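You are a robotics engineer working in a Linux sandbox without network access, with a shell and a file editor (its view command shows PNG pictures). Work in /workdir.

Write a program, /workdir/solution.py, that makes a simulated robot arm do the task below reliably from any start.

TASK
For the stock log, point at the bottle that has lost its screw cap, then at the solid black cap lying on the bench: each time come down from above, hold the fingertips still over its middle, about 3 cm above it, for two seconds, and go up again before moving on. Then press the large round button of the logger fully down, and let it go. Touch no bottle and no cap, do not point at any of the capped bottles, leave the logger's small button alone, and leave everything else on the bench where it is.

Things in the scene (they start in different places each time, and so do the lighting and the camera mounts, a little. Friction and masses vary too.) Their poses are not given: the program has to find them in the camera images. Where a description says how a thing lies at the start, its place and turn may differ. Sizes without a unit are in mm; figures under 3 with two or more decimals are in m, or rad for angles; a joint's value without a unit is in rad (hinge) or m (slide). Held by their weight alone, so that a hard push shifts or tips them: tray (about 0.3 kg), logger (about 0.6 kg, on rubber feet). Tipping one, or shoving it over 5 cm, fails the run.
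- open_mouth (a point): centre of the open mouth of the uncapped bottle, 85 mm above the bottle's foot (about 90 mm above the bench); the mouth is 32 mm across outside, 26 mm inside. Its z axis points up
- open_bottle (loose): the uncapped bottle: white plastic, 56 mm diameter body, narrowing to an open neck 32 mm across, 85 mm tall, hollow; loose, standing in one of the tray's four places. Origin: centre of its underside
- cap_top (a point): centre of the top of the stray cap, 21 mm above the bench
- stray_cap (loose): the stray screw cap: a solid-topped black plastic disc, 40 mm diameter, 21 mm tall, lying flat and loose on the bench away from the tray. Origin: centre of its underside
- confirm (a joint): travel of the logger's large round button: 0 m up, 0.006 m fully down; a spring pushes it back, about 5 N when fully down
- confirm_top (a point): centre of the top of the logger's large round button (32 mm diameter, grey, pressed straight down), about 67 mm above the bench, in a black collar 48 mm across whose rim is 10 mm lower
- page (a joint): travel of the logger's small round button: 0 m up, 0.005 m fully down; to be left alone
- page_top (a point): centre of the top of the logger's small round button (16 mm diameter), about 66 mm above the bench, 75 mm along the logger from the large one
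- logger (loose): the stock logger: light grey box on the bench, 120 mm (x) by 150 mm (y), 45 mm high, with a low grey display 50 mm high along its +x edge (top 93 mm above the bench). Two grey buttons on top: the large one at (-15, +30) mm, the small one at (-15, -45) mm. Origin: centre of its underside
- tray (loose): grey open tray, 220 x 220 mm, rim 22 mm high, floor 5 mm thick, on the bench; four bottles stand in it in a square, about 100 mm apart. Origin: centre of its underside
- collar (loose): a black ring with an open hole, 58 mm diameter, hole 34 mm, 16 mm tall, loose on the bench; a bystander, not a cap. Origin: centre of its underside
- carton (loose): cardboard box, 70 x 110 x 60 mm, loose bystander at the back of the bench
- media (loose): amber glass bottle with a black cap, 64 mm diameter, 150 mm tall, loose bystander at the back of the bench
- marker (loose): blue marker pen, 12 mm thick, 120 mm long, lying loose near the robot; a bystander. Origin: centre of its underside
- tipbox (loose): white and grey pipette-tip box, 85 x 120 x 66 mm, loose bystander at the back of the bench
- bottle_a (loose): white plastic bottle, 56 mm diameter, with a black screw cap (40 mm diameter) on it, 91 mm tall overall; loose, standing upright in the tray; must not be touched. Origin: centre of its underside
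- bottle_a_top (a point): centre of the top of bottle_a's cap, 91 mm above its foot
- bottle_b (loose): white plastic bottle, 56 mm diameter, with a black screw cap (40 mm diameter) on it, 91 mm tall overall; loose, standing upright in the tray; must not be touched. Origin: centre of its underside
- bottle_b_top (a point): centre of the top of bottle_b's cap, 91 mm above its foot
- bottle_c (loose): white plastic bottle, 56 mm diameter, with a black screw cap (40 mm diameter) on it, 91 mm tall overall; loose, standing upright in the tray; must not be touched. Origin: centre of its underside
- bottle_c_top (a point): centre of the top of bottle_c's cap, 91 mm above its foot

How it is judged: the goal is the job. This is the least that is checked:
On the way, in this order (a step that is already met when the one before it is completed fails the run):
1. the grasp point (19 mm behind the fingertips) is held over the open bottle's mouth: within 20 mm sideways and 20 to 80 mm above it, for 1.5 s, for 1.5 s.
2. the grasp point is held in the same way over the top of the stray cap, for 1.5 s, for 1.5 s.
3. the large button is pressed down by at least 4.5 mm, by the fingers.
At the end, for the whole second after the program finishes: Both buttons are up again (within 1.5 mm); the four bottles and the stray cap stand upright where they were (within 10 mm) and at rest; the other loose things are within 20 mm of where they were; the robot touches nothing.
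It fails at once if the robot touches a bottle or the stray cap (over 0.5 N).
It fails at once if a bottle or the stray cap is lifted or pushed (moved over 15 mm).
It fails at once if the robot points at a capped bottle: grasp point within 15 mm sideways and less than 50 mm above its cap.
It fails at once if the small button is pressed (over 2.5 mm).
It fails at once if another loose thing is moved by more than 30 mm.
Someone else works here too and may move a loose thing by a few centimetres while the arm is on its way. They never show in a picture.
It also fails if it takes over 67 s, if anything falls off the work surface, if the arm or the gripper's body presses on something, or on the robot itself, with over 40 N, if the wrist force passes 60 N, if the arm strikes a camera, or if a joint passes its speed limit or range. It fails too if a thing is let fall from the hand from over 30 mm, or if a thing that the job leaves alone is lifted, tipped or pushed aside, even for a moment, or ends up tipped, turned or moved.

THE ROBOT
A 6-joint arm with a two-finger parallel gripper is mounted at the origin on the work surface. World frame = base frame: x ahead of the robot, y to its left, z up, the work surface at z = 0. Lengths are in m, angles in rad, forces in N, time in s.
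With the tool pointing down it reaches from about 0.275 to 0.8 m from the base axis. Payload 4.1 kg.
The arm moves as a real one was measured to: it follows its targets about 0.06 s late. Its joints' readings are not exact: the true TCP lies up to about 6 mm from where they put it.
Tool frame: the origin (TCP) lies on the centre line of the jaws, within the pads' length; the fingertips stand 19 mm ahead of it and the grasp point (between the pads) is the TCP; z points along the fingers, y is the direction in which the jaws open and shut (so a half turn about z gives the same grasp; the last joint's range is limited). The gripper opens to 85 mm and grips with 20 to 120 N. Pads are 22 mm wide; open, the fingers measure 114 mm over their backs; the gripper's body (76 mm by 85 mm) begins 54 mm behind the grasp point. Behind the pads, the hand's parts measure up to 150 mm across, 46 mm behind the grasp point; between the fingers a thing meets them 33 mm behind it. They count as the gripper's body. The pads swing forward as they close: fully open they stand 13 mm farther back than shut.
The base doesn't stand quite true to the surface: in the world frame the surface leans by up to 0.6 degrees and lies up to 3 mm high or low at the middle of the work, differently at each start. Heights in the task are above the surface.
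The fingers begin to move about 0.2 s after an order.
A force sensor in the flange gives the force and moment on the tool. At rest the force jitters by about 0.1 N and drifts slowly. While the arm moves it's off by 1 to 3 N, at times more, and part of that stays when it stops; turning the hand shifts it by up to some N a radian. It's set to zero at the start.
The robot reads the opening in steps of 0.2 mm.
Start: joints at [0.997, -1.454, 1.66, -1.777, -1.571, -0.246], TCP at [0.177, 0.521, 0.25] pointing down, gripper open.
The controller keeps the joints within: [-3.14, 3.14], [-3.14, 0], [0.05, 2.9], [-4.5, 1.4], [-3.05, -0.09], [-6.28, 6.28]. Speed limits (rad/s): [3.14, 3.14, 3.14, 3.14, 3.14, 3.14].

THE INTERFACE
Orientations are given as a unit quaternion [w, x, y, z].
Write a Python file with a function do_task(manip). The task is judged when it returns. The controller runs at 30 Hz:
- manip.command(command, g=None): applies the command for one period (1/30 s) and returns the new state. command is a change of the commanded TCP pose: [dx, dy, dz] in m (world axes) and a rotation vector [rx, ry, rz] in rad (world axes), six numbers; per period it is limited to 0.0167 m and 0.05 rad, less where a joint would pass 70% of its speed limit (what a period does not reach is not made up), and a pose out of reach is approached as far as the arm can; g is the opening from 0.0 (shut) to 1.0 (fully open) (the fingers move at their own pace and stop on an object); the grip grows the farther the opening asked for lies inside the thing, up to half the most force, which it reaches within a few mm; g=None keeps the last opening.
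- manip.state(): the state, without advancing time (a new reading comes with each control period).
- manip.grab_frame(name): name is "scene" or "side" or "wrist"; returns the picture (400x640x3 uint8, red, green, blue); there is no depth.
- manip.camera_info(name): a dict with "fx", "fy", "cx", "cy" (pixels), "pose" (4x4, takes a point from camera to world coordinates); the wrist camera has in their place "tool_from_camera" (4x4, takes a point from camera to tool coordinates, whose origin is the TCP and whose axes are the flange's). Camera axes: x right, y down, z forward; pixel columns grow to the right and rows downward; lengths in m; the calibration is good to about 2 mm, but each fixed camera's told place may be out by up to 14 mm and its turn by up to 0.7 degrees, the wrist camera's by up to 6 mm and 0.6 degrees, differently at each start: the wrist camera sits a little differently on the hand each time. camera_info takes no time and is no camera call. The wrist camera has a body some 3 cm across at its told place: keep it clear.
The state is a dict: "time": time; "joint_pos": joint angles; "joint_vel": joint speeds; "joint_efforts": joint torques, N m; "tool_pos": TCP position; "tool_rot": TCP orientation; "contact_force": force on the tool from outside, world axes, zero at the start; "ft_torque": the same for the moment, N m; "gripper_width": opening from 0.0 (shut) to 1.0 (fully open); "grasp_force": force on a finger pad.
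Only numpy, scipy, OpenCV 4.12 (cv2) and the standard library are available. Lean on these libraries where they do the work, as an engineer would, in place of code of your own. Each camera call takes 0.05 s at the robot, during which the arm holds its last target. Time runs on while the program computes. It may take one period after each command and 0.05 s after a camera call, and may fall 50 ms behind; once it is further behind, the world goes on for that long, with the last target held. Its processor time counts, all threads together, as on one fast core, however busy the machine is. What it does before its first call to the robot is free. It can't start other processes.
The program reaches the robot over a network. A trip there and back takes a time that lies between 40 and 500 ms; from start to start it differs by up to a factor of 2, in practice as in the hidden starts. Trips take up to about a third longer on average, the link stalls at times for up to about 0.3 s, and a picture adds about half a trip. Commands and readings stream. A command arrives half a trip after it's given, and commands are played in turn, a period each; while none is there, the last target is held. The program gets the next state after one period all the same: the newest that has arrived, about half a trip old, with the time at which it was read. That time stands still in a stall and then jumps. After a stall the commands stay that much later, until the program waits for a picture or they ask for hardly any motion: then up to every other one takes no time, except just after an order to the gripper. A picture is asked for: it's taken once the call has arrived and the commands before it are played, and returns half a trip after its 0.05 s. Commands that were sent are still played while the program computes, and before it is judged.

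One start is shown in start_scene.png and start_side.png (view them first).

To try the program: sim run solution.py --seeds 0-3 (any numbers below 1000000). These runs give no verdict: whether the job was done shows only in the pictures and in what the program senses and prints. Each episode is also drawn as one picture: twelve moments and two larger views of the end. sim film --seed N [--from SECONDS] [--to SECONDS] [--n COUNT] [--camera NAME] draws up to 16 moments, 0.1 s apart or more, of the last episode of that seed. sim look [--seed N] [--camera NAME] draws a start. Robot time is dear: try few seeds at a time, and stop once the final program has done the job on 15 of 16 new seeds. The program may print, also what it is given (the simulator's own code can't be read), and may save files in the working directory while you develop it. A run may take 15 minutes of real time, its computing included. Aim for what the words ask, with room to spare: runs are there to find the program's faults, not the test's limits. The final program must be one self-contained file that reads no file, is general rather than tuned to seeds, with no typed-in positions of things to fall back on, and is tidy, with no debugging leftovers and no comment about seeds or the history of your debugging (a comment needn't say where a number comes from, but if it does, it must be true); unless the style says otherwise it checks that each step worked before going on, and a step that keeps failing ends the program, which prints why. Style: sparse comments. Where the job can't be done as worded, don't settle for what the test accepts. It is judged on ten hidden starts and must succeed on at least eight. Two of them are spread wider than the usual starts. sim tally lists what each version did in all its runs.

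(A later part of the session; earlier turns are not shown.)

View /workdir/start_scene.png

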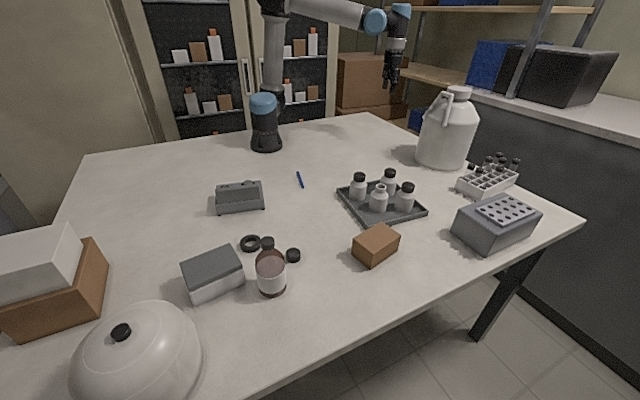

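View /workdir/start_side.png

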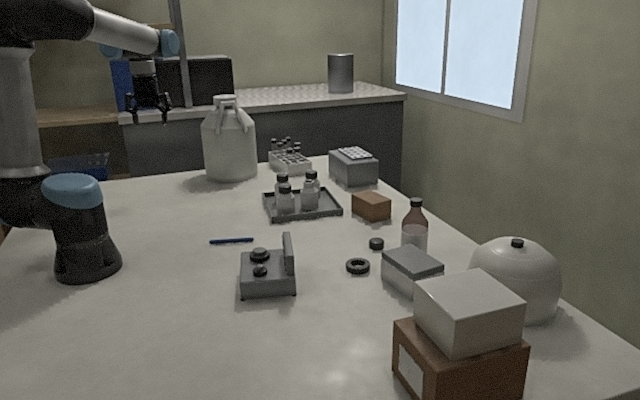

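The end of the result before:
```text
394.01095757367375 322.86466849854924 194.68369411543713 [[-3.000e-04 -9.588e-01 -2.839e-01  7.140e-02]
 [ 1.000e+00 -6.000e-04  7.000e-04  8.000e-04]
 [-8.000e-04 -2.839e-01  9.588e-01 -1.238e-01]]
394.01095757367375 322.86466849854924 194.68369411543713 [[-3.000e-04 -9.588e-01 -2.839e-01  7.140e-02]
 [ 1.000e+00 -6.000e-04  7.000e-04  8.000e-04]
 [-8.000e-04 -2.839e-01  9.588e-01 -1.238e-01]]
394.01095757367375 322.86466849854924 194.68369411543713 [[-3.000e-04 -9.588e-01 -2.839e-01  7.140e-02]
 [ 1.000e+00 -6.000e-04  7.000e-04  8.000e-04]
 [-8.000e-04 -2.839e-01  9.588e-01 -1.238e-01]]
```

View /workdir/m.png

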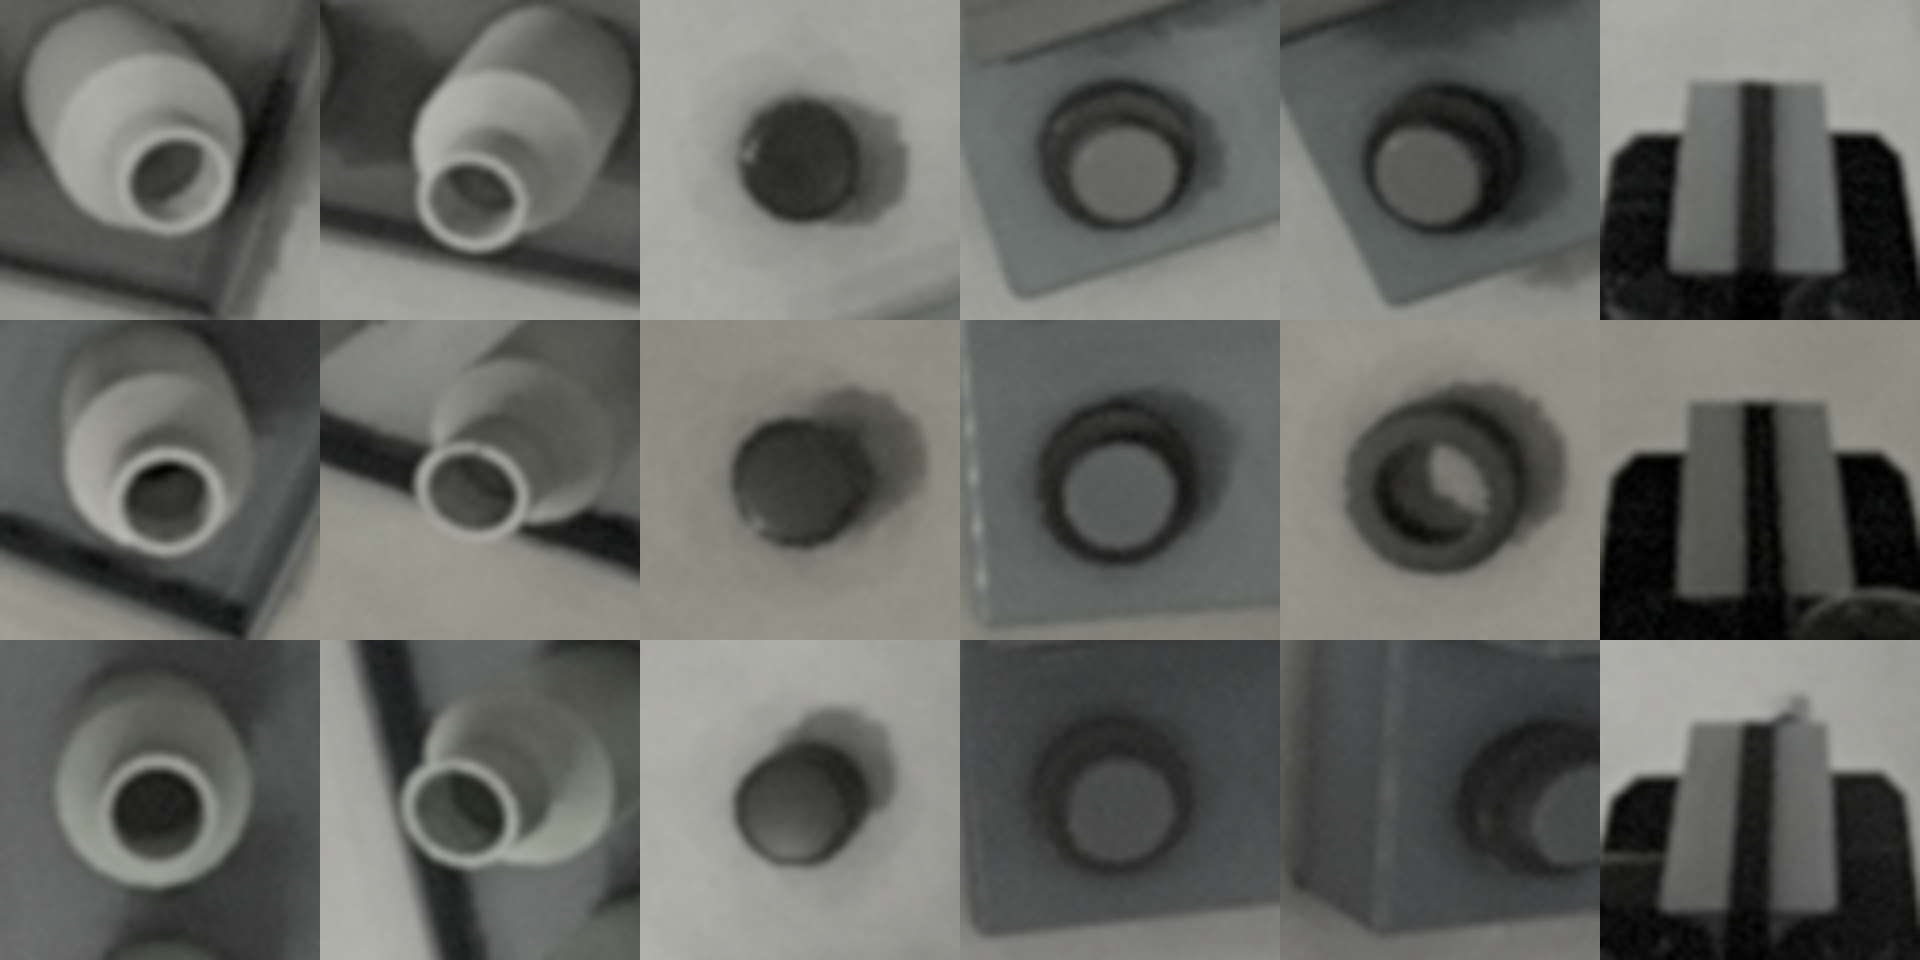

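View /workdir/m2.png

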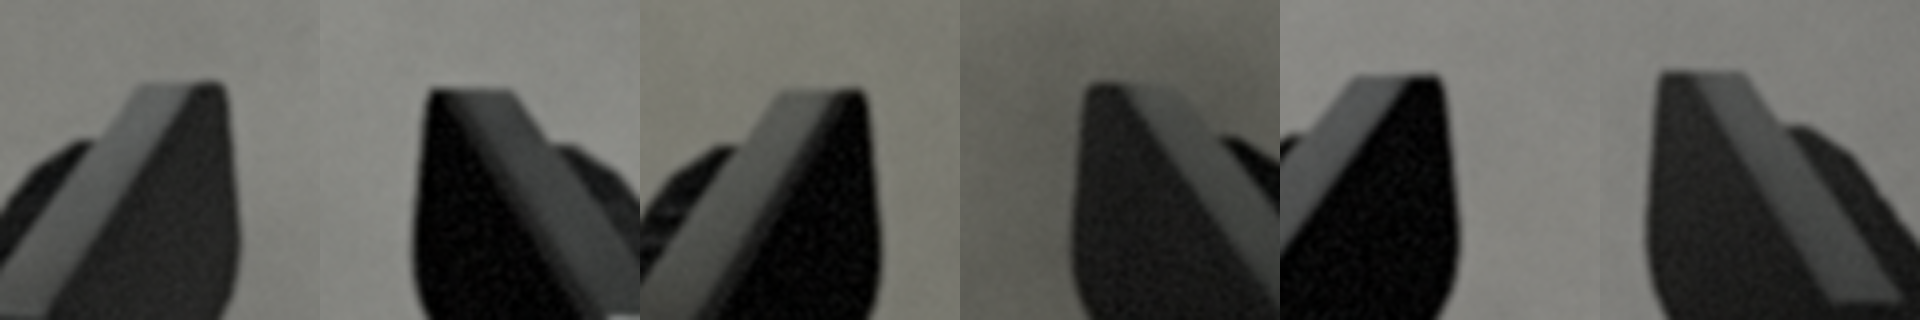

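```bash
cd /workdir; cat > solution.py <<'E'
"""Point at the uncapped bottle and the stray cap, then press the logger's large button."""
from collections import namedtuple

import cv2
import numpy as np
from scipy.ndimage import map_coordinates, maximum_filter
from scipy.optimize import least_squares
from scipy.spatial.transform import Rotation

cv2.setNumThreads(1)

MM = 0.001
RATE = 30
TIP = 19 * MM
DOWN = Rotation.from_euler("x", np.pi)

# A circular edge `drop` below a thing's top. `sign` is +1 where the picture brightens outwards;
# `side` keeps only the half facing the camera (+1), the half turned away (-1), or both (0).
Edge = namedtuple("Edge", "radius drop sign side")
Shape = namedtuple("Shape", "name height edges")
Sighting = namedtuple("Sighting", "pos support")

MOUTH = Shape("open bottle", 90 * MM, [Edge(13 * MM, 0, 1, 0), Edge(16 * MM, 0, -1, 0)])
CAP = Shape("stray cap", 21 * MM, [Edge(20 * MM, 0, 1, -1), Edge(20 * MM, 21 * MM, 1, 1)])
BUTTON = Shape("large button", 67 * MM, [Edge(16 * MM, 0, -1, 0), Edge(24 * MM, 10 * MM, 1, -1),
                                         Edge(24 * MM, 22 * MM, 1, 1)])
SMALL_BUTTON = Shape("small button", 66 * MM, [Edge(8 * MM, 0, -1, 0)])
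BUTTON_SPACING = 75 * MM


class TaskError(Exception):
    pass


def log_grey(rgb):
    return np.log(cv2.cvtColor(rgb, cv2.COLOR_RGB2GRAY).astype(np.float32) + 12)


def edge_directions(image, floor):
    """Gradient field with every clear edge scaled to about unit length."""
    gx, gy = (cv2.Sobel(image, cv2.CV_32F, *order, scale=1 / 8) for order in ((1, 0), (0, 1)))
    length = np.sqrt(gx ** 2 + gy ** 2 + floor ** 2)
    return gx / length, gy / length


def unit_circle(count):
    angle = np.linspace(0, 2 * np.pi, count, endpoint=False)
    return np.column_stack([np.cos(angle), np.sin(angle)])


class View:
    """A picture together with the camera pose it was taken from."""

    def __init__(self, rgb, intrinsics, pose):
        self.rgb = rgb
        self.grey = cv2.GaussianBlur(log_grey(rgb), (0, 0), 0.7)
        self.eye = pose[:3, 3]
        self.to_pixels = intrinsics @ pose[:3, :3].T

    def sample(self, image, xy, z):
        """Values of `image` at the points `xy` of the level plane `z`; NaN outside the picture."""
        points = np.concatenate([xy, np.full(xy.shape[:-1] + (1,), z)], axis=-1)
        u, v, w = np.moveaxis((points - self.eye) @ self.to_pixels.T, -1, 0)
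        return map_coordinates(image, [v / w, u / w], output=float, order=1, cval=np.nan)

    def candidates(self, shape, centre, reach, count=6):
        """Places within `reach` of `centre` where the shape's top circles show best."""
        corner = np.asarray(centre[:2]) - reach - 30 * MM
        size = int(2 * (reach + 30 * MM) / MM)
        grid = np.column_stack([[MM, 0, 0], [0, MM, 0], np.r_[corner, shape.height] - self.eye])
        plan = cv2.warpPerspective(self.grey, self.to_pixels @ grid, (size, size),
                                   flags=cv2.INTER_LINEAR | cv2.WARP_INVERSE_MAP,
                                   borderMode=cv2.BORDER_REPLICATE)
        gx, gy = edge_directions(plan, 0.025)
        y, x = np.mgrid[-24:25, -24:25]
        radius = np.maximum(np.hypot(x, y), 1)
        rings = [(e.sign, np.exp(-(radius - e.radius / MM) ** 2)) for e in shape.edges if e.drop == 0]
        kernel = np.mean([sign * ring / ring.sum() for sign, ring in rings], axis=0) / radius
        score = cv2.filter2D(gx, -1, kernel * x) + cv2.filter2D(gy, -1, kernel * y)
        rows, cols = np.nonzero((score == maximum_filter(score, 15)) & (score > 0.25))
        places = corner + MM * np.column_stack([cols, rows])[np.argsort(-score[rows, cols])]
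        return places[np.linalg.norm(places - centre[:2], axis=1) < reach][:count]

    def trace(self, edge, pos, window):
        """Points on the strongest step near `edge`, and how many were looked for."""
        outward = unit_circle(48)
        if edge.side:
            outward = outward[edge.side * outward @ (self.eye - pos)[:2] >= 0]
        z = pos[2] - edge.drop
        radii = edge.radius + np.arange(-window, window, 0.1 * MM)
        rays = pos[:2] + outward[:, None] * radii[:, None]
        shift = outward[:, None] * 0.5 * MM
        slope = edge.sign * (self.sample(self.grey, rays + shift, z) - self.sample(self.grey, rays - shift, z))
        slope = np.nan_to_num(slope)
        best = slope.argmax(axis=1)
        found = (slope.max(axis=1) > 0.025) & (best > 0) & (best < len(radii) - 1)
        points = rays[np.arange(len(rays)), best][found]
        return np.column_stack([points, np.full(len(points), z)]), len(rays)

    def fit(self, shape, xy):
        """Fit the shape's edges near `xy`; their apparent size refines the height."""
        def misses(pos):
            out = []
            for edge, (points, _) in zip(shape.edges, traces):
                rays = points - self.eye
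                hits = self.eye + rays * (pos[2] - edge.drop - self.eye[2]) / rays[:, 2:]
                out.append(np.linalg.norm(hits[:, :2] - pos[:2], axis=1) - edge.radius)
            return np.concatenate(out) / MM

        pos = np.r_[xy, shape.height]
        for window in (4 * MM, 2 * MM):
            traces = [self.trace(edge, pos, window) for edge in shape.edges]
            bounds = ([-np.inf, -np.inf, shape.height - 12 * MM], [np.inf, np.inf, shape.height + 12 * MM])
            pos = least_squares(lambda p: np.r_[misses(p), 50 * (p[2] - shape.height)], pos, bounds=bounds,
                                loss="cauchy", f_scale=0.4, x_scale=MM, max_nfev=12).x
        return Sighting(pos, np.sum(np.abs(misses(pos)) < 0.7) / sum(count for _, count in traces))

    def sightings(self, shape, centre, reach):
        found = [self.fit(shape, xy) for xy in self.candidates(shape, centre, reach)]
        return sorted(found, key=lambda s: -s.support)
E
cat > dev/t1.py <<'E'
import sys,glob,pickle,time;sys.path.insert(0,'.')
from solution import *
np.set_printoptions(precision=1,suppress=True)
for f in sorted(glob.glob('data/s_*')):
    ci,out=pickle.load(open(f,'rb')); print(f)
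    K=np.array([[ci['fx'],0,ci['cx']],[0,ci['fy'],ci['cy']],[0,0,1]])
    for im,s in out[1:]:
        T=np.eye(4);T[:3,:3]=Rotation.from_quat(np.roll(s['tool_rot'],-1)).as_matrix();T[:3,3]=s['tool_pos']
        v=View(im,K,T@ci['tool_from_camera'])
        for sh in (MOUTH,CAP,BUTTON,SMALL_BUTTON):
            t=time.time();r=v.sightings(sh,s['tool_pos'],.3)
            print('  ',sh.name.ljust(13),f'{time.time()-t:.2f}',[f'{x.pos*1e3} {x.support:.2f}' for x in r[:3]])
        print()
E
python3 dev/t1.py
```

```text
data/s_1799223572_988.pkl
   open bottle   0.09 ['[402.5 155.6  86.8] 0.50', '[269.8 448.4  86.9] 0.43', '[262.2 437.2 102. ] 0.29']
   stray cap     0.08 ['[515.9 223.3  33. ] 0.54', '[391.6 256.1  33. ] 0.46', '[510.5 172.7   9. ] 0.38']
   large button  0.10 ['[439.5 267.4  65.3] 0.21', '[404.3 291.9  55. ] 0.21', '[452.4 136.3  79. ] 0.21']
   small button  0.08 ['[343.3 440.2  78. ] 0.46', '[480.  124.8  78. ] 0.40', '[533.9 253.8  67.6] 0.35']

   open bottle   0.09 ['[399.7 157.5  88.4] 0.50', '[311.2   3.9 102. ] 0.38', '[379.2  36.9  85.9] 0.24']
   stray cap     0.09 ['[555.7 -39.    9. ] 0.40', '[ 451.8 -203.8    9. ] 0.23', '[561.1 260.4  22.6] 0.19']
   large button  0.10 ['[ 435.6 -117.8   55. ] 0.69', '[ 527.  -248.7   70. ] 0.35', '[517.7 239.2  79. ] 0.27']
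   small button  0.09 ['[ 461.9 -189.9   54. ] 0.94', '[272.8 -25.2  69.7] 0.50', '[273.5  -3.4  78. ] 0.42']

   open bottle   0.09 ['[ 288.4 -221.    86.6] 0.49', '[ 278.7 -318.1   93.8] 0.40', '[ 327.5 -280.    93.9] 0.34']
   stray cap     0.09 ['[554.  -34.2   9. ] 0.40', '[ 450.6 -178.7    9. ] 0.27', '[ 292.4 -287.4   19.1] 0.27']
   large button  0.11 ['[ 435.1 -110.4   55. ] 0.55', '[ 525.2 -276.6   79. ] 0.41', '[ 262.3 -310.8   70.1] 0.29']
   small button  0.09 ['[ 465.8 -186.1   68. ] 0.88', '[ 251.9 -306.9   68.2] 0.56', '[ 253.6 -283.4   78. ] 0.42']

data/s_1799223573_43.pkl
   open bottle   0.08 ['[398.9 245.9  93.4] 0.46', '[487.2 194.9  98.4] 0.46', '[636.3 507.2 102. ] 0.21']
   stray cap     0.10 ['[419.2 205.9  16. ] 0.31', '[510.3 144.9  13.8] 0.27', '[373.4 242.   19.8] 0.23']
   large button  0.12 ['[483.6 191.8  79. ] 0.35', '[574.4 305.8  70.5] 0.29', '[434.5 365.9  75.3] 0.24']
   small button  0.10 ['[416.8 360.2  64.6] 0.44', '[485.9 178.3  57.4] 0.42', '[447.6 356.7  63.2] 0.42']

   open bottle   0.11 ['[312.3 115.4 101.9] 0.45', '[305.4 103.6  91.7] 0.41', '[271.2  56.3  88.8] 0.35']
   stray cap     0.10 ['[ 580.6 -148.4    9. ] 0.33', '[306.5 -45.4  18.5] 0.31', '[539.3 260.   17.5] 0.23']
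   large button  0.11 ['[472.9 207.3  77.6] 0.48', '[ 463.3 -110.8   79. ] 0.29', '[576.8 269.8  79. ] 0.28']
   small button  0.10 ['[323.9 -24.2  56. ] 0.58', '[ 468.4 -112.6   78. ] 0.44', '[ 590.7 -133.8   78. ] 0.35']

   open bottle   0.11 ['[ 306.5 -319.6   95.4] 0.45', '[ 286.8 -364.3   99.5] 0.36', '[ 255.2 -208.6   80.6] 0.35']
   stray cap     0.10 ['[ 584.6 -159.6   19.8] 0.50', '[ 576.3 -141.8    9. ] 0.48', '[ 432.1 -118.1   21.8] 0.29']
   large button  0.11 ['[ 508.6 -327.2   55. ] 0.71', '[ 462.5 -150.4   79. ] 0.30', '[ 342.4 -273.9   58.5] 0.26']
   small button  0.09 ['[ 515.2 -402.6   57.9] 0.92', '[ 274.6 -261.3   78. ] 0.60', '[ 301.8 -431.4   66.6] 0.50']

data/s_1799223573_828.pkl
   open bottle   0.07 ['[476.5 260.2  80.4] 0.50', '[494.7 176.7  99.3] 0.36', '[634.  506.3 102. ] 0.26']
   stray cap     0.09 ['[483.8 158.8  33. ] 0.33', '[289.  469.5  23.9] 0.29', '[465.3 255.1   9. ] 0.21']
   large button  0.10 ['[382.6 254.5  79. ] 0.35', '[423.8 172.8  73.3] 0.26', '[538.7 212.3  71.1] 0.22']
   small button  0.10 ['[487.6 197.7  64.2] 0.33', '[372.4 263.4  78. ] 0.31', '[473.  181.1  58.8] 0.29']

   open bottle   0.10 ['[473.8 262.7  90.5] 0.50', '[342.2  72.   97.9] 0.39', '[333.4 -86.7  96.7] 0.35']
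   stray cap     0.09 ['[441.1 -87.6   9. ] 0.44', '[430.4 132.9  33. ] 0.31', '[428.3 224.5  33. ] 0.21']
   large button  0.11 ['[482.2 182.5  77.8] 0.39', '[378.3 169.   79. ] 0.35', '[630.3 -72.4  79. ] 0.31']
   small button  0.10 ['[292.2  42.9  73.4] 0.52', '[277.1  46.2  78. ] 0.35', '[377.6  -2.8  78. ] 0.35']

   open bottle   0.11 ['[ 282.9 -187.5   90.2] 0.47', '[ 265.9 -191.3   87.6] 0.42', '[ 298.4 -326.    82.5] 0.39']
   stray cap     0.10 ['[436.  -80.2   9. ] 0.40', '[ 702.1 -229.4    9. ] 0.38', '[ 475.4 -453.    14.2] 0.27']
   large button  0.11 ['[ 474.5 -367.7   58.5] 0.78', '[ 621.9 -110.    73.9] 0.30', '[ 361.7 -282.1   72.3] 0.23']
   small button  0.09 ['[ 482.8 -445.2   54. ] 0.90', '[ 630.  -106.2   69.6] 0.48', '[ 269.3 -236.7   67. ] 0.42']
```

```bash
cd /workdir; cat > dev/t2.py <<'E'
import sys,glob,pickle,time;sys.path.insert(0,'.')
from solution import *
import solution
np.set_printoptions(precision=1,suppress=True,linewidth=200)
fs=sorted(glob.glob('data/s_*'))
L=[(0,1,MOUTH,(402,156)),(1,1,MOUTH,(399,246)),(2,1,MOUTH,(476,260)),(0,2,CAP,(556,-39)),(1,3,CAP,(578,-143)),(2,2,CAP,(441,-87)),(0,2,BUTTON,(436,-117)),(1,3,BUTTON,(509,-327)),(2,3,BUTTON,(475,-367))]
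tiles=[]
for i,k,sh,xy in L:
    ci,out=pickle.load(open(fs[i],'rb')); im,s=out[k]
    K=np.array([[ci['fx'],0,ci['cx']],[0,ci['fy'],ci['cy']],[0,0,1]])
    T=np.eye(4);T[:3,:3]=Rotation.from_quat(np.roll(s['tool_rot'],-1)).as_matrix();T[:3,3]=s['tool_pos']
    v=View(im,K,T@ci['tool_from_camera'])
    c=v.candidates(sh,np.array(xy)*MM,.01)[0]; pos=np.r_[c,sh.height]
    g=np.stack(np.meshgrid(np.arange(-200,200),np.arange(-200,200)),-1)*.2*MM+c
    t=np.clip(np.nan_to_num(v.sample(im[...,1].astype(float),g,sh.height))*1.4,0,255).astype(np.uint8); t=cv2.cvtColor(t,cv2.COLOR_GRAY2BGR)
    for e in sh.edges:
        p,n=v.trace(e,pos,4*MM); print(sh.name,e.radius,np.percentile(np.linalg.norm(p[:,:2]-c,axis=1)*1e3,[10,50,90]),len(p),n)
        r=p-v.eye; q=v.eye+r*(sh.height-v.eye[2])/r[:,2:]
        for a in (q[:,:2]-c)/(.2*MM)+200: cv2.circle(t,tuple(a.astype(int)),2,(0,0,255),-1)
    tiles.append(t)
cv2.imwrite('m.png',np.vstack([np.hstack(tiles[i*3:i*3+3]) for i in range(3)]))
E
python3 dev/t2.py
```

View /workdir/m.png

```text
open bottle 0.013000000000000001 [10.7 11.7 13.2] 45 48
open bottle 0.016 [15.4 16.1 18.2] 43 48
open bottle 0.013000000000000001 [11.1 12.  12.4] 46 48
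open bottle 0.016 [16.4 16.7 17.3] 40 48
open bottle 0.013000000000000001 [11.6 12.  12.3] 48 48
open bottle 0.016 [16.  16.3 16.6] 27 48
stray cap 0.02 [18.  18.9 19.7] 24 24
stray cap 0.02 [16.4 17.3 18.5] 17 24
stray cap 0.02 [18.5 19.6 20.4] 22 24
stray cap 0.02 [16.3 17.4 18.7] 23 24
stray cap 0.02 [19.4 21.  21.8] 24 24
stray cap 0.02 [16.3 16.6 18.1] 9 24
large button 0.016 [15.1 15.4 16.4] 48 48
large button 0.024 [22.6 23.8 24.5] 24 24
large button 0.024 [21.1 21.6 23.3] 24 24
large button 0.016 [15.5 15.9 16.7] 48 48
large button 0.024 [22.3 23.2 24.3] 24 24
large button 0.024 [21.2 22.7 24.7] 24 24
large button 0.016 [15.1 15.6 16.2] 48 48
large button 0.024 [22.1 23.5 24. ] 24 24
large button 0.024 [22.7 23.5 24.5] 23 24
```

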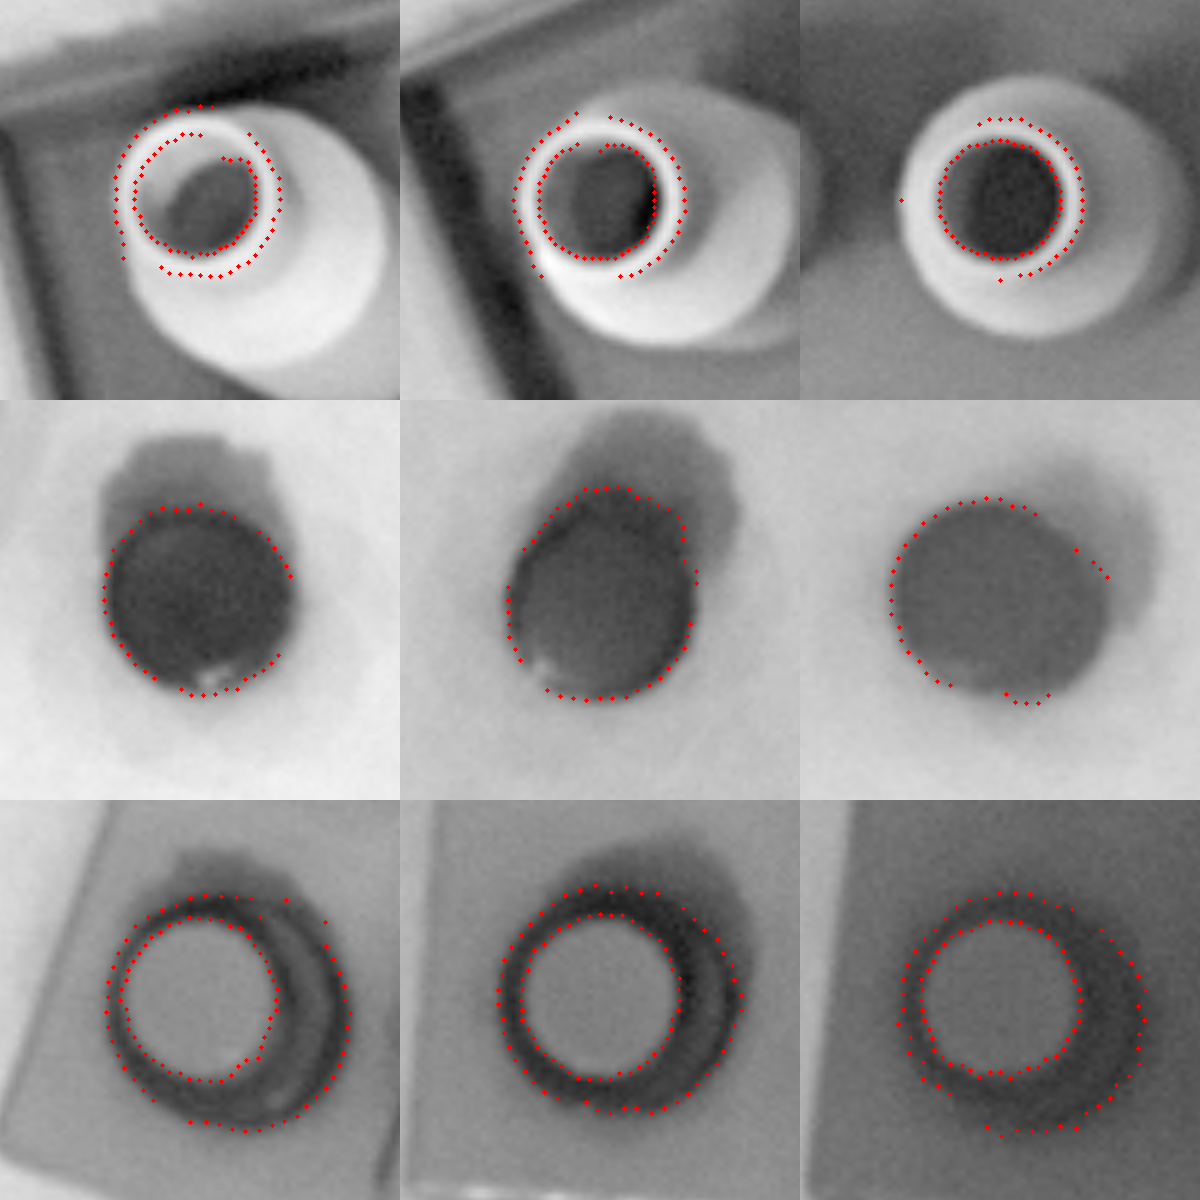

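```bash
cd /workdir; cat > dev/p2.py <<'E'
import numpy as np, pickle, time
from scipy.spatial.transform import Rotation as Rot
def rot(q): return Rot.from_quat(np.roll(q,-1))
def down(yaw): return Rot.from_euler("z",yaw)*Rot.from_euler("x",np.pi)
def do_task(m):
    s=m.state(); cur=[s["tool_pos"].copy(),rot(s["tool_rot"])]
    out=[]
    def move(p,R=down(0),g=None):
        d=np.array(p)-cur[0]; w=(R*cur[1].inv()).as_rotvec()
        n=int(30*max(.4,np.linalg.norm(d)/.2,np.linalg.norm(w)/.7))
        t=np.linspace(0,1,n+1); u=np.diff(t**3*(10-15*t+6*t*t))
        for k in u: m.command(np.r_[d*k,w*k],g)
        cur[:]=[np.array(p),R]
        for _ in range(8): m.command(np.zeros(6))
    def look():
        im=m.grab_frame("wrist"); s=m.state(); out.append((im,s))
    look()
    move([.399,.246,.23]); look()
    move([.399,.246,.18],g=0.); move([.399,.246,.18]); look()
    move([.399,.246,.139]); look()
    move([.399,.246,.23])
    move([.578,-.143,.23]); look()
    move([.578,-.143,.12]); look()
    move([.578,-.143,.07]); look()
    move([.578,-.143,.23])
    move([.509,-.327,.23]); look()
    move([.509,-.327,.16]); look()
    for y in (-1.4,1.4): move([.509,-.327,.16],down(y)); look()
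    move([.509,-.327,.126]); look()
    move([.509,-.327,.098]); look()
    f0=m.state()["contact_force"][2]
    for i in range(45):
        m.command([0,0,-.0005,0,0,0]); cur[0]=cur[0]+[0,0,-.0005]
        for _ in range(8): s=m.command(np.zeros(6))
        print(round(cur[0][2]*1e3-19,2),round(s["tool_pos"][2]*1e3-19,2),(s["contact_force"]-[0,0,f0]).round(2))
        if s["contact_force"][2]-f0>14: break
    look()
    move([.509,-.327,.16])
    pickle.dump((m.camera_info("wrist"),out),open("data/c_0.pkl","wb"))
E
sim run dev/p2.py --seeds 0
python3 - <<'E'
import pickle,cv2,numpy as np
o=pickle.load(open('data/c_0.pkl','rb'))[1]
im=[x[0][...,::-1] for x in o[1:13]]
cv2.imwrite('m.png',np.vstack([np.hstack(im[i*3:i*3+3]) for i in range(4)]))
E
```

View /workdir/m.png

```text
seed 0: ran (35.97 s)
  peaks (forces smoothed over 0.04 s; joint_speed as a share of its limit): {'wrist_N': 16.9, 'joint_speed': 0.41}
  printed:
    78.5 78.49 [ 5.06 -5.47 -0.16]
    78.0 77.99 [ 4.97 -5.36 -0.44]
    77.5 78.0 [ 4.89 -5.08 -0.14]
    77.0 76.96 [ 4.85 -5.17 -0.21]
    76.5 76.49 [ 4.72 -5.27 -0.2 ]
    76.0 76.0 [ 5.09 -5.45 -0.39]
    75.5 75.49 [ 5.13 -5.46 -0.38]
    75.0 75.01 [ 5.17 -5.09  0.12]
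    74.5 74.53 [ 5.12 -5.7  -0.42]
    74.0 73.98 [ 4.87 -5.49  0.08]
    73.5 73.45 [ 4.96 -5.75 -0.35]
    73.0 73.34 [ 5.08 -5.54 -0.19]
    72.5 72.54 [ 5.18 -5.54 -0.6 ]
    72.0 72.01 [ 5.14 -5.43 -0.14]
    71.5 71.49 [ 4.83 -5.33 -0.24]
    71.0 70.95 [ 4.86 -4.95 -0.42]
    70.5 70.84 [ 4.67 -5.14  0.29]
    70.0 70.2 [ 5.12 -5.13 -0.25]
    69.5 69.49 [ 5.13 -5.55 -0.21]
    69.0 69.12 [ 4.68 -4.92  1.31]
    68.5 68.62 [ 4.98 -4.9   1.57]
    68.0 68.13 [ 4.86 -4.82  2.  ]
    67.5 67.66 [ 4.54 -4.94  2.15]
    67.0 67.17 [ 4.6  -4.82  2.58]
    66.5 66.69 [ 4.42 -4.86  3.15]
    66.0 66.2 [ 4.42 -4.55  3.28]
    65.5 65.71 [ 4.32 -4.45  3.6 ]
    65.0 65.21 [ 4.25 -4.37  3.95]
    64.5 64.89 [ 4.03 -4.27  4.13]
    64.0 64.28 [ 3.65 -3.95  4.41]
    63.5 63.78 [ 3.47 -4.15  4.89]
    63.0 63.3 [ 3.44 -3.95  5.07]
    62.5 63.05 [ 1.59 -2.58  9.41]
    62.0 62.9 [-1.03 -0.63 14.75]
seed 0 drawn, picture: /workdir/pics/film_5_0.png
1 run
```

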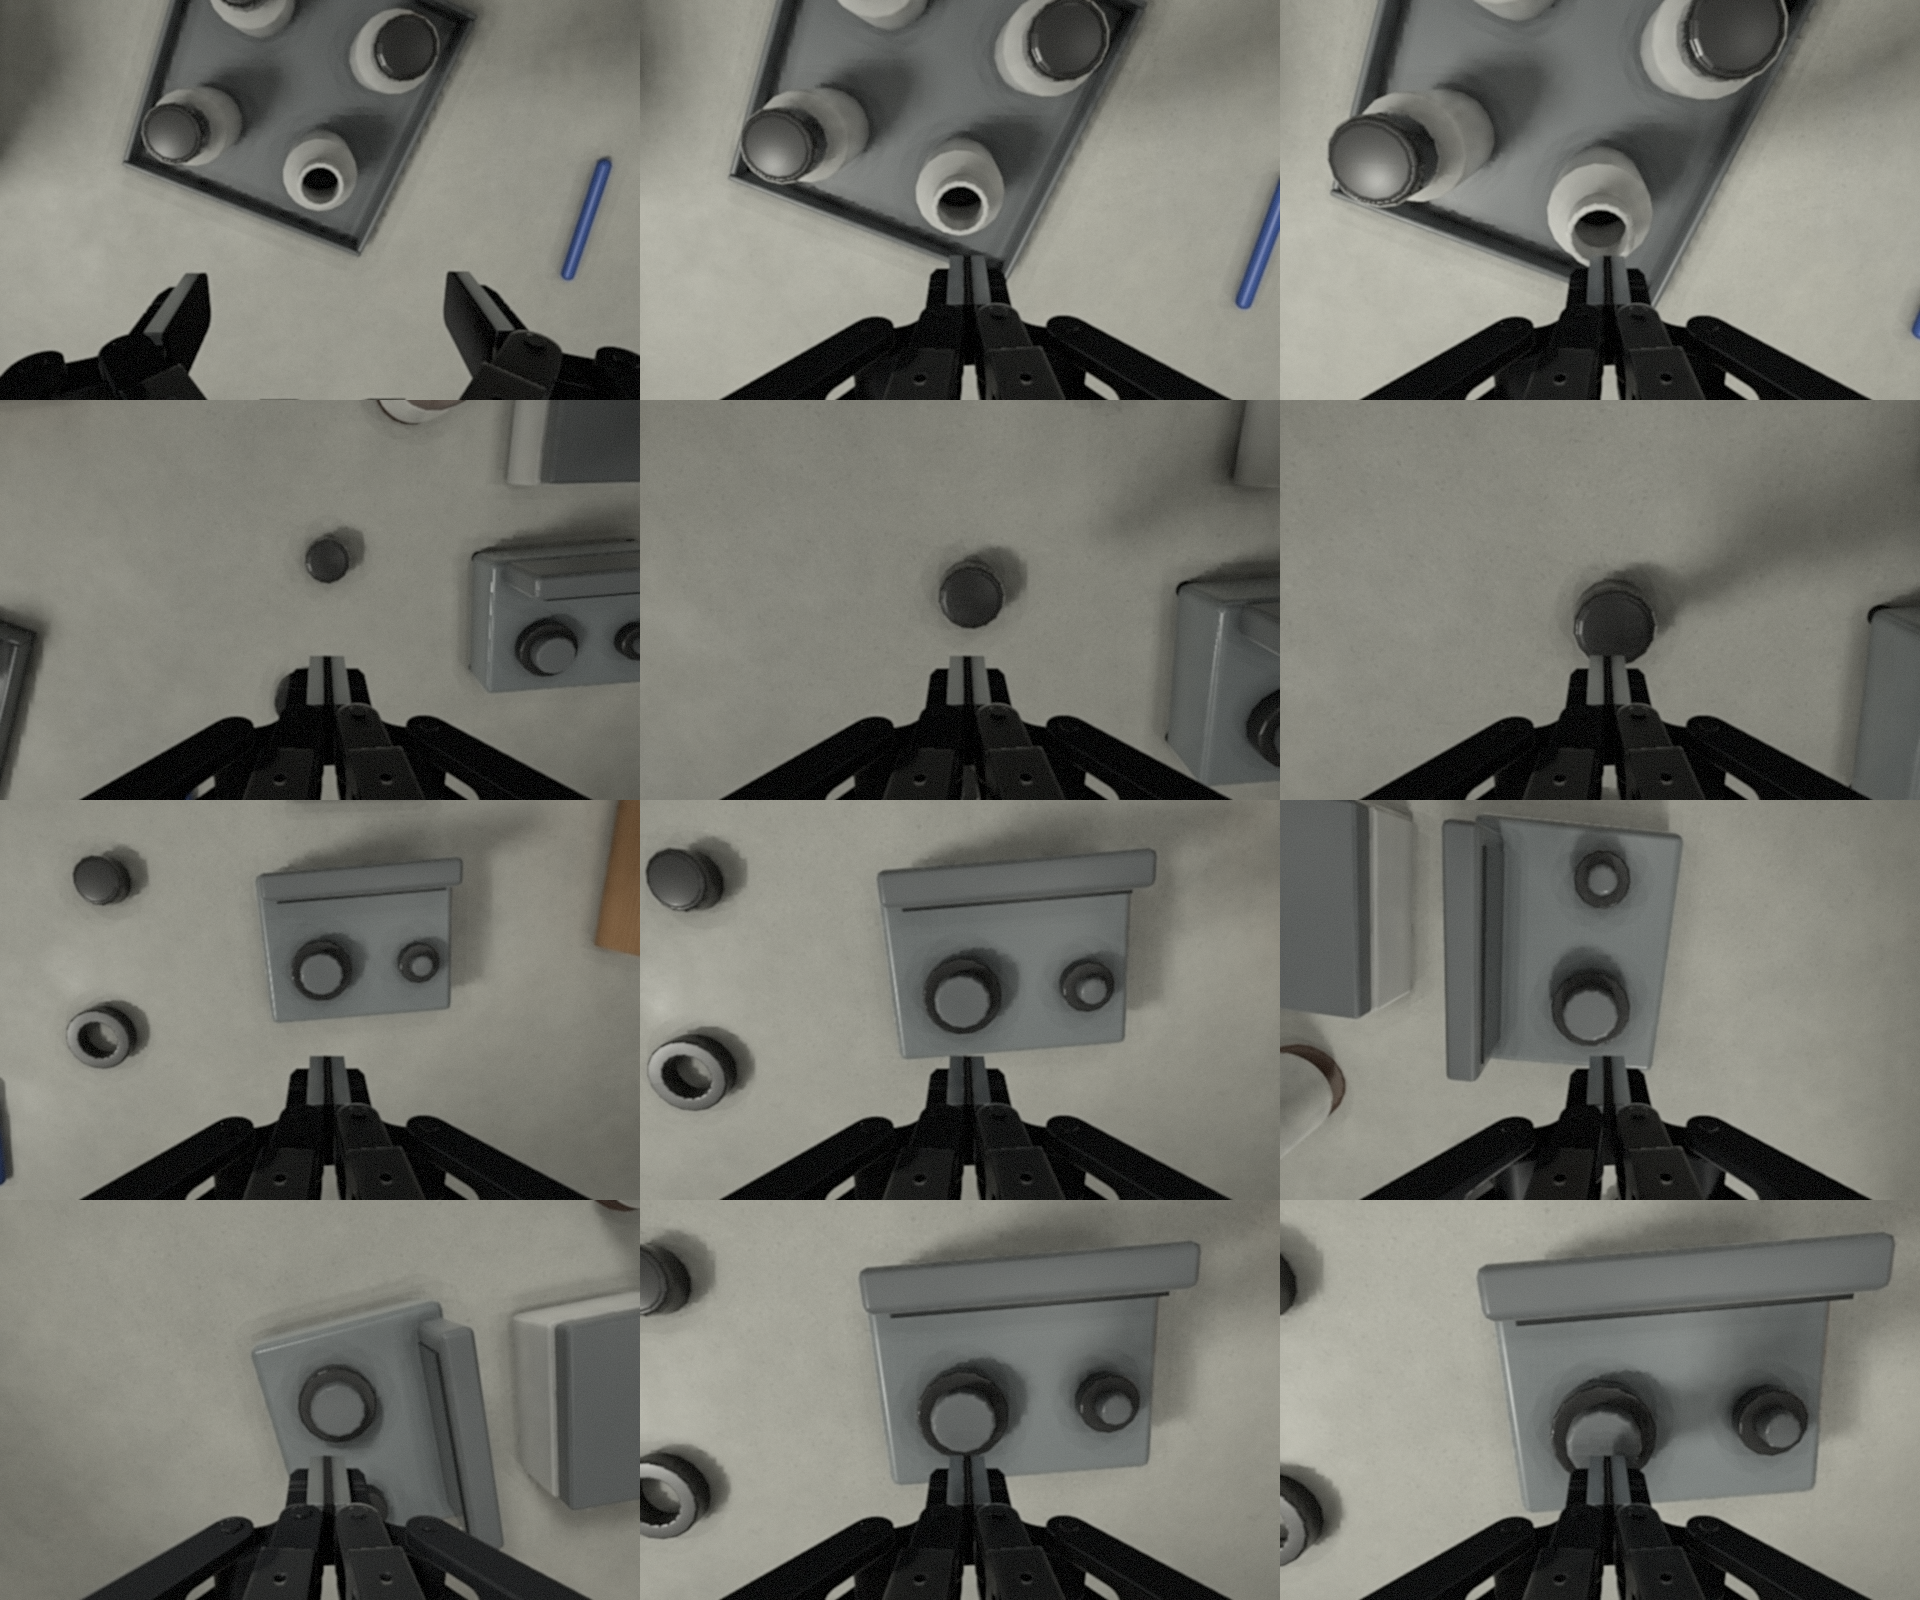

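```bash
cd /workdir; python3 - <<'E'
import re
s=open('solution.py').read()
s=s.replace('''        self.grey = cv2.GaussianBlur(log_grey(rgb), (0, 0), 0.7)
''','''        self.grey = cv2.GaussianBlur(cv2.cvtColor(rgb, cv2.COLOR_RGB2GRAY).astype(np.float32), (0, 0), 0.7)
''')
s=s.replace("edge_directions(plan, 0.025)","edge_directions(np.log(plan + 12), 0.025)")
s=s.replace('''        slope = edge.sign * (self.sample(self.grey, rays + shift, z) - self.sample(self.grey, rays - shift, z))
        slope = np.nan_to_num(slope)
''','''        outer, inner = self.sample(self.grey, rays + shift, z), self.sample(self.grey, rays - shift, z)
        slope = np.nan_to_num(edge.sign * (outer - inner) / (outer.mean(axis=1, keepdims=True) + 12))
''')
open('solution.py','w').write(s)
E
cat > dev/t3.py <<'E'
import sys,glob,pickle,time;sys.path.insert(0,'.')
from solution import *
np.set_printoptions(precision=1,suppress=True,linewidth=200)
ci,out=pickle.load(open('data/c_0.pkl','rb'))
K=np.array([[ci['fx'],0,ci['cx']],[0,ci['fy'],ci['cy']],[0,0,1]])
def tool(s):
    T=np.eye(4);T[:3,:3]=Rotation.from_quat(np.roll(s['tool_rot'],-1)).as_matrix();T[:3,3]=s['tool_pos'];return T
obs=[]
for k,(im,s) in enumerate(out[1:13]):
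    sh=[MOUTH,CAP,BUTTON][min(k//3,2)]
    v=View(im,K,tool(s)@ci['tool_from_camera'])
    r=v.sightings(sh,s['tool_pos'],.05)[0]
    print(sh.name,s['tool_pos']*1e3,r.pos*1e3,round(r.support,2),[np.percentile(np.linalg.norm(v.trace(e,r.pos,2*MM)[0][:,:2]-r.pos[:2],axis=1)*1e3,[20,50,80]) for e in sh.edges])
    h=v.to_pixels@(r.pos-v.eye)
    if k<11 and k not in(2,5): obs.append((min(k//3,2),tool(s),h[:2]/h[2]))
def cam(p):
    C=ci['tool_from_camera'].copy(); C[:3,3]+=p[:3]*MM; C[:3,:3]=Rotation.from_rotvec(np.radians(p[3:6])).as_matrix()@C[:3,:3]; return C
def res(p):
    P=p[6:].reshape(3,3)*MM; r=[]
    for i,T,uv in obs:
        h=K@(np.linalg.inv(T@cam(p))@np.r_[P[i],1])[:3]; r+=list((h[:2]/h[2]-uv)/.3)
    return np.r_[r,p[:3]/4,p[3:6]/.4,(P[2,2]*1e3-69.3)/.3]
o=least_squares(res,np.r_[np.zeros(6),399,246,90,578,-143,21,509,-327,67.])
np.set_printoptions(precision=2);print(o.x,o.fun,np.sqrt(np.diag(np.linalg.inv(o.jac.T@o.jac))))
C=cam(o.x)
for uv in [(208,273),(446.5,271.3),(327,255.7),(211,312)]:
    d=C[:3,:3]@np.linalg.solve(K,[*uv,1])
    print(uv,[ (C[:3,3]+d*(z-C[2,3])/d[2])*1e3 for z in (.006,.019)])
im=np.mean([out[0][0],out[1][0]],0)[...,::-1]
cv2.imwrite('m.png',np.hstack([cv2.resize(np.clip(im[260:360,a:a+70]**.7*8,0,255).astype(np.uint8),None,fx=10,fy=10,interpolation=cv2.INTER_NEAREST) for a in (150,435)]))
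E
python3 dev/t3.py; python3 dev/t1.py | cut -c1-100
```

View /workdir/m.png

```text
open bottle [399. 246. 230.] [398.8 247.2  90. ] 0.84 [array([12.7, 12.9, 13.1]), array([15.9, 16.1, 16.3])]
open bottle [399. 246. 180.] [399.6 246.9  92.4] 0.89 [array([12.8, 13. , 13.1]), array([15.8, 16. , 16.2])]
open bottle [399. 246. 139.] [400.1 246.7  93.7] 0.68 [array([12.8, 13.1, 13.1]), array([15.5, 16. , 16.3])]
stray cap [ 578. -143.  230.] [ 578.9 -147.5    9. ] 0.67 [array([19.7, 20. , 20.3]), array([18.4, 19.6, 20.6])]
stray cap [ 578. -143.  120.] [ 578.8 -148.8   11. ] 0.85 [array([19.7, 20. , 20.1]), array([19.6, 20. , 20.3])]
stray cap [ 578. -143.   70.] [ 578.7 -149.3   12.8] 0.77 [array([19.7, 19.9, 20.3]), array([19.7, 20. , 20.4])]
large button [ 509. -327.  230.] [ 510.  -326.5   60.9] 0.88 [array([15.6, 15.8, 16.2]), array([23.6, 24.1, 24.2]), array([23.9, 24.2, 25. ])]
large button [ 509. -327.  160.] [ 510.2 -327.3   61.9] 0.85 [array([15.6, 15.8, 16.2]), array([23.9, 24. , 24.2]), array([23.8, 24.2, 24.9])]
large button [ 509. -327.  160.] [ 514.4 -318.8   61.9] 0.81 [array([15.4, 15.7, 15.9]), array([23.9, 24.2, 24.4]), array([24. , 24.2, 24.7])]
large button [ 509. -327.  160.] [ 517.7 -332.9   62.1] 0.92 [array([15.6, 15.9, 16.2]), array([24.1, 24.2, 24.5]), array([23.5, 23.9, 24.3])]
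large button [ 509. -327.  126.] [ 510.1 -327.7   62.4] 0.76 [array([15.7, 15.9, 16.1]), array([23.4, 24.1, 24.3]), array([23.9, 24.1, 24.7])]
large button [ 509. -327.   98.] [ 510.9 -328.    65. ] 0.59 [array([15.5, 15.9, 16.6]), array([23.8, 24. , 24.3]), array([23.7, 24.1, 24.5])]
[   3.09   -3.61   -0.2    -0.55    0.36    0.05  405.23  248.48   95.91  586.94 -146.9    23.06  517.   -325.69   69.3 ] [-0.39  0.    0.32 -0.    0.37 -0.04 -0.26  0.03  0.25 -0.15  0.06  0.26  0.   -0.26  0.2  -0.03 -0.42  0.1   0.77 -0.9  -0.05 -1.37  0.9   0.11 -0.  ] [1.84 0.64 2.78 0.1  0.24 0.4  1.46 0.18 4.74 1.19 0.25 4.27 0.15 0.12 0.3 ]
(208, 273) [array([  7.46, -43.21,   6.  ]), array([  0.75, -47.25,  19.  ])]
(446.5, 271.3) [array([ 7.57, 43.65,  6.  ]), array([ 0.88, 48.29, 19.  ])]
(327, 255.7) [array([14.04, -0.  ,  6.  ]), array([ 8.  ,  0.27, 19.  ])]
(211, 312) [array([ -8.67, -43.41,   6.  ]), array([-16.99, -47.48,  19.  ])]
data/s_1799223572_988.pkl
   open bottle   0.09 ['[402.6 155.6  88.4] 0.60', '[264.2 451.9  78.9] 0.42', '[259.1 439.3  97.5] 
   stray cap     0.09 ['[516.8 223.   33. ] 0.50', '[510.4 172.3   9. ] 0.38', '[277.4 452.9  27.7] 
   large button  0.10 ['[437.5 267.2  57.7] 0.21', '[452.5 136.3  79. ] 0.21', '[412.8 292.4  71.5] 
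   small button  0.09 ['[339.4 443.3  70.4] 0.46', '[544.6 242.1  67.4] 0.40', '[533.8 253.7  66.6] 

   open bottle   0.10 ['[399.  158.6  85.9] 0.58', '[305.8   4.1  94.6] 0.32', '[283.4 109.4  88.5] 
   stray cap     0.09 ['[555.4 -38.7   9. ] 0.42', '[ 451.6 -203.6    9. ] 0.29', '[562.9 256.9  29.
   large button  0.11 ['[ 435.5 -117.8   55. ] 0.64', '[ 527.1 -248.6   69.2] 0.33', '[517.8 239.4  
   small button  0.09 ['[ 461.8 -189.9   54. ] 0.85', '[ 530.4 -240.3   78. ] 0.38', '[259.2 -26.8  

   open bottle   0.10 ['[ 287.6 -220.9   85.5] 0.46', '[ 313.8 -242.7   93.3] 0.44', '[ 258.2 -321.4
   stray cap     0.09 ['[553.3 -34.    9. ] 0.48', '[ 297.8 -288.4   28.4] 0.33', '[ 449.5 -178.9   
   large button  0.11 ['[ 434.8 -110.3   55. ] 0.61', '[ 522.7 -276.    56.4] 0.39', '[ 257.4 -311.3
   small button  0.08 ['[ 460.9 -182.7   54. ] 0.90', '[ 251.2 -306.9   67.5] 0.54', '[ 335.8 -312.4

data/s_1799223573_43.pkl
   open bottle   0.09 ['[396.9 245.6  89.8] 0.54', '[486.8 194.8  97.2] 0.51', '[523.2 292.4 102. ] 
   stray cap     0.10 ['[510.8 145.   15.8] 0.40', '[650.3 519.5   9. ] 0.25', '[460.9 303.9  25.8] 
   large button  0.11 ['[422.9 346.7  65.7] 0.38', '[483.3 191.8  79. ] 0.34', '[574.9 305.8  70.8] 
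   small button  0.09 ['[413.7 362.5  54. ] 0.46', '[486.4 179.1  60.5] 0.42', '[379.5 263.3  67.3] 

   open bottle   0.10 ['[304.8 103.9  91. ] 0.43', '[326.2 121.8  95.8] 0.40', '[270.4  56.8  87.9] 
   stray cap     0.10 ['[ 580.3 -148.8    9. ] 0.35', '[307.8 -45.5  20.5] 0.33', '[411.2 212.3   9.
   large button  0.10 ['[470.7 210.2  71.5] 0.50', '[ 463.5 -110.3   79. ] 0.36', '[577.3 269.4  79.
   small button  0.09 ['[322.4 -24.3  54. ] 0.48', '[ 468.6 -112.6   78. ] 0.44', '[ 590.5 -133.9   

   open bottle   0.11 ['[ 286.7 -364.6   99.2] 0.46', '[ 305.7 -319.8   94.1] 0.43', '[ 316.8 -398.7
   stray cap     0.09 ['[ 576.4 -141.4    9. ] 0.65', '[ 585.  -158.9   15.5] 0.44', '[ 432.1 -118.1
   large button  0.11 ['[ 508.6 -326.8   55.9] 0.85', '[ 463.  -149.8   79. ] 0.26', '[ 341.6 -303. 
   small button  0.09 ['[ 514.4 -403.7   54. ] 0.79', '[ 457.1 -141.2   54. ] 0.52', '[ 248.8 -289.5

data/s_1799223573_828.pkl
   open bottle   0.09 ['[476.4 260.4  81.6] 0.66', '[494.4 176.5  98.2] 0.36', '[312.3 450.3  82.8] 
   stray cap     0.10 ['[484.4 159.1  33. ] 0.31', '[291.8 468.   28.5] 0.29', '[466.  255.3  12.2] 
   large button  0.11 ['[371.  253.8  55. ] 0.40', '[423.3 172.6  71.6] 0.31', '[538.6 212.2  71.5] 
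   small button  0.09 ['[486.8 196.8  59. ] 0.40', '[373.2 263.9  78. ] 0.38', '[473.6 182.2  63.1] 

   open bottle   0.10 ['[473.2 263.4  89.5] 0.72', '[344.3  71.3 100.7] 0.43', '[350.2  20.  101. ] 
   stray cap     0.09 ['[440.9 -87.9   9. ] 0.46', '[428.4 134.3  28.9] 0.31', '[428.7 224.9  33. ] 
   large button  0.11 ['[477.4 188.6  65.4] 0.46', '[378.3 169.   79. ] 0.39', '[630.4 -72.1  79. ] 
   small button  0.09 ['[295.7  42.1  78. ] 0.48', '[275.1  18.6  78. ] 0.44', '[377.9  -2.8  78. ] 

   open bottle   0.10 ['[ 299.8 -325.5   84.5] 0.45', '[ 283.5 -187.6   90.8] 0.45', '[ 279.2 -181.8
   stray cap     0.10 ['[436.6 -79.8   9. ] 0.50', '[ 702.  -229.7    9. ] 0.38', '[ 475.2 -453.5   
   large button  0.10 ['[ 473.8 -368.2   56.3] 0.74', '[ 363.4 -282.3   73.3] 0.24', '[ 621.7 -112.7
   small button  0.08 ['[ 483.  -445.2   54. ] 0.77', '[ 357.9 -282.7   78. ] 0.48', '[ 630.2 -104.9
```

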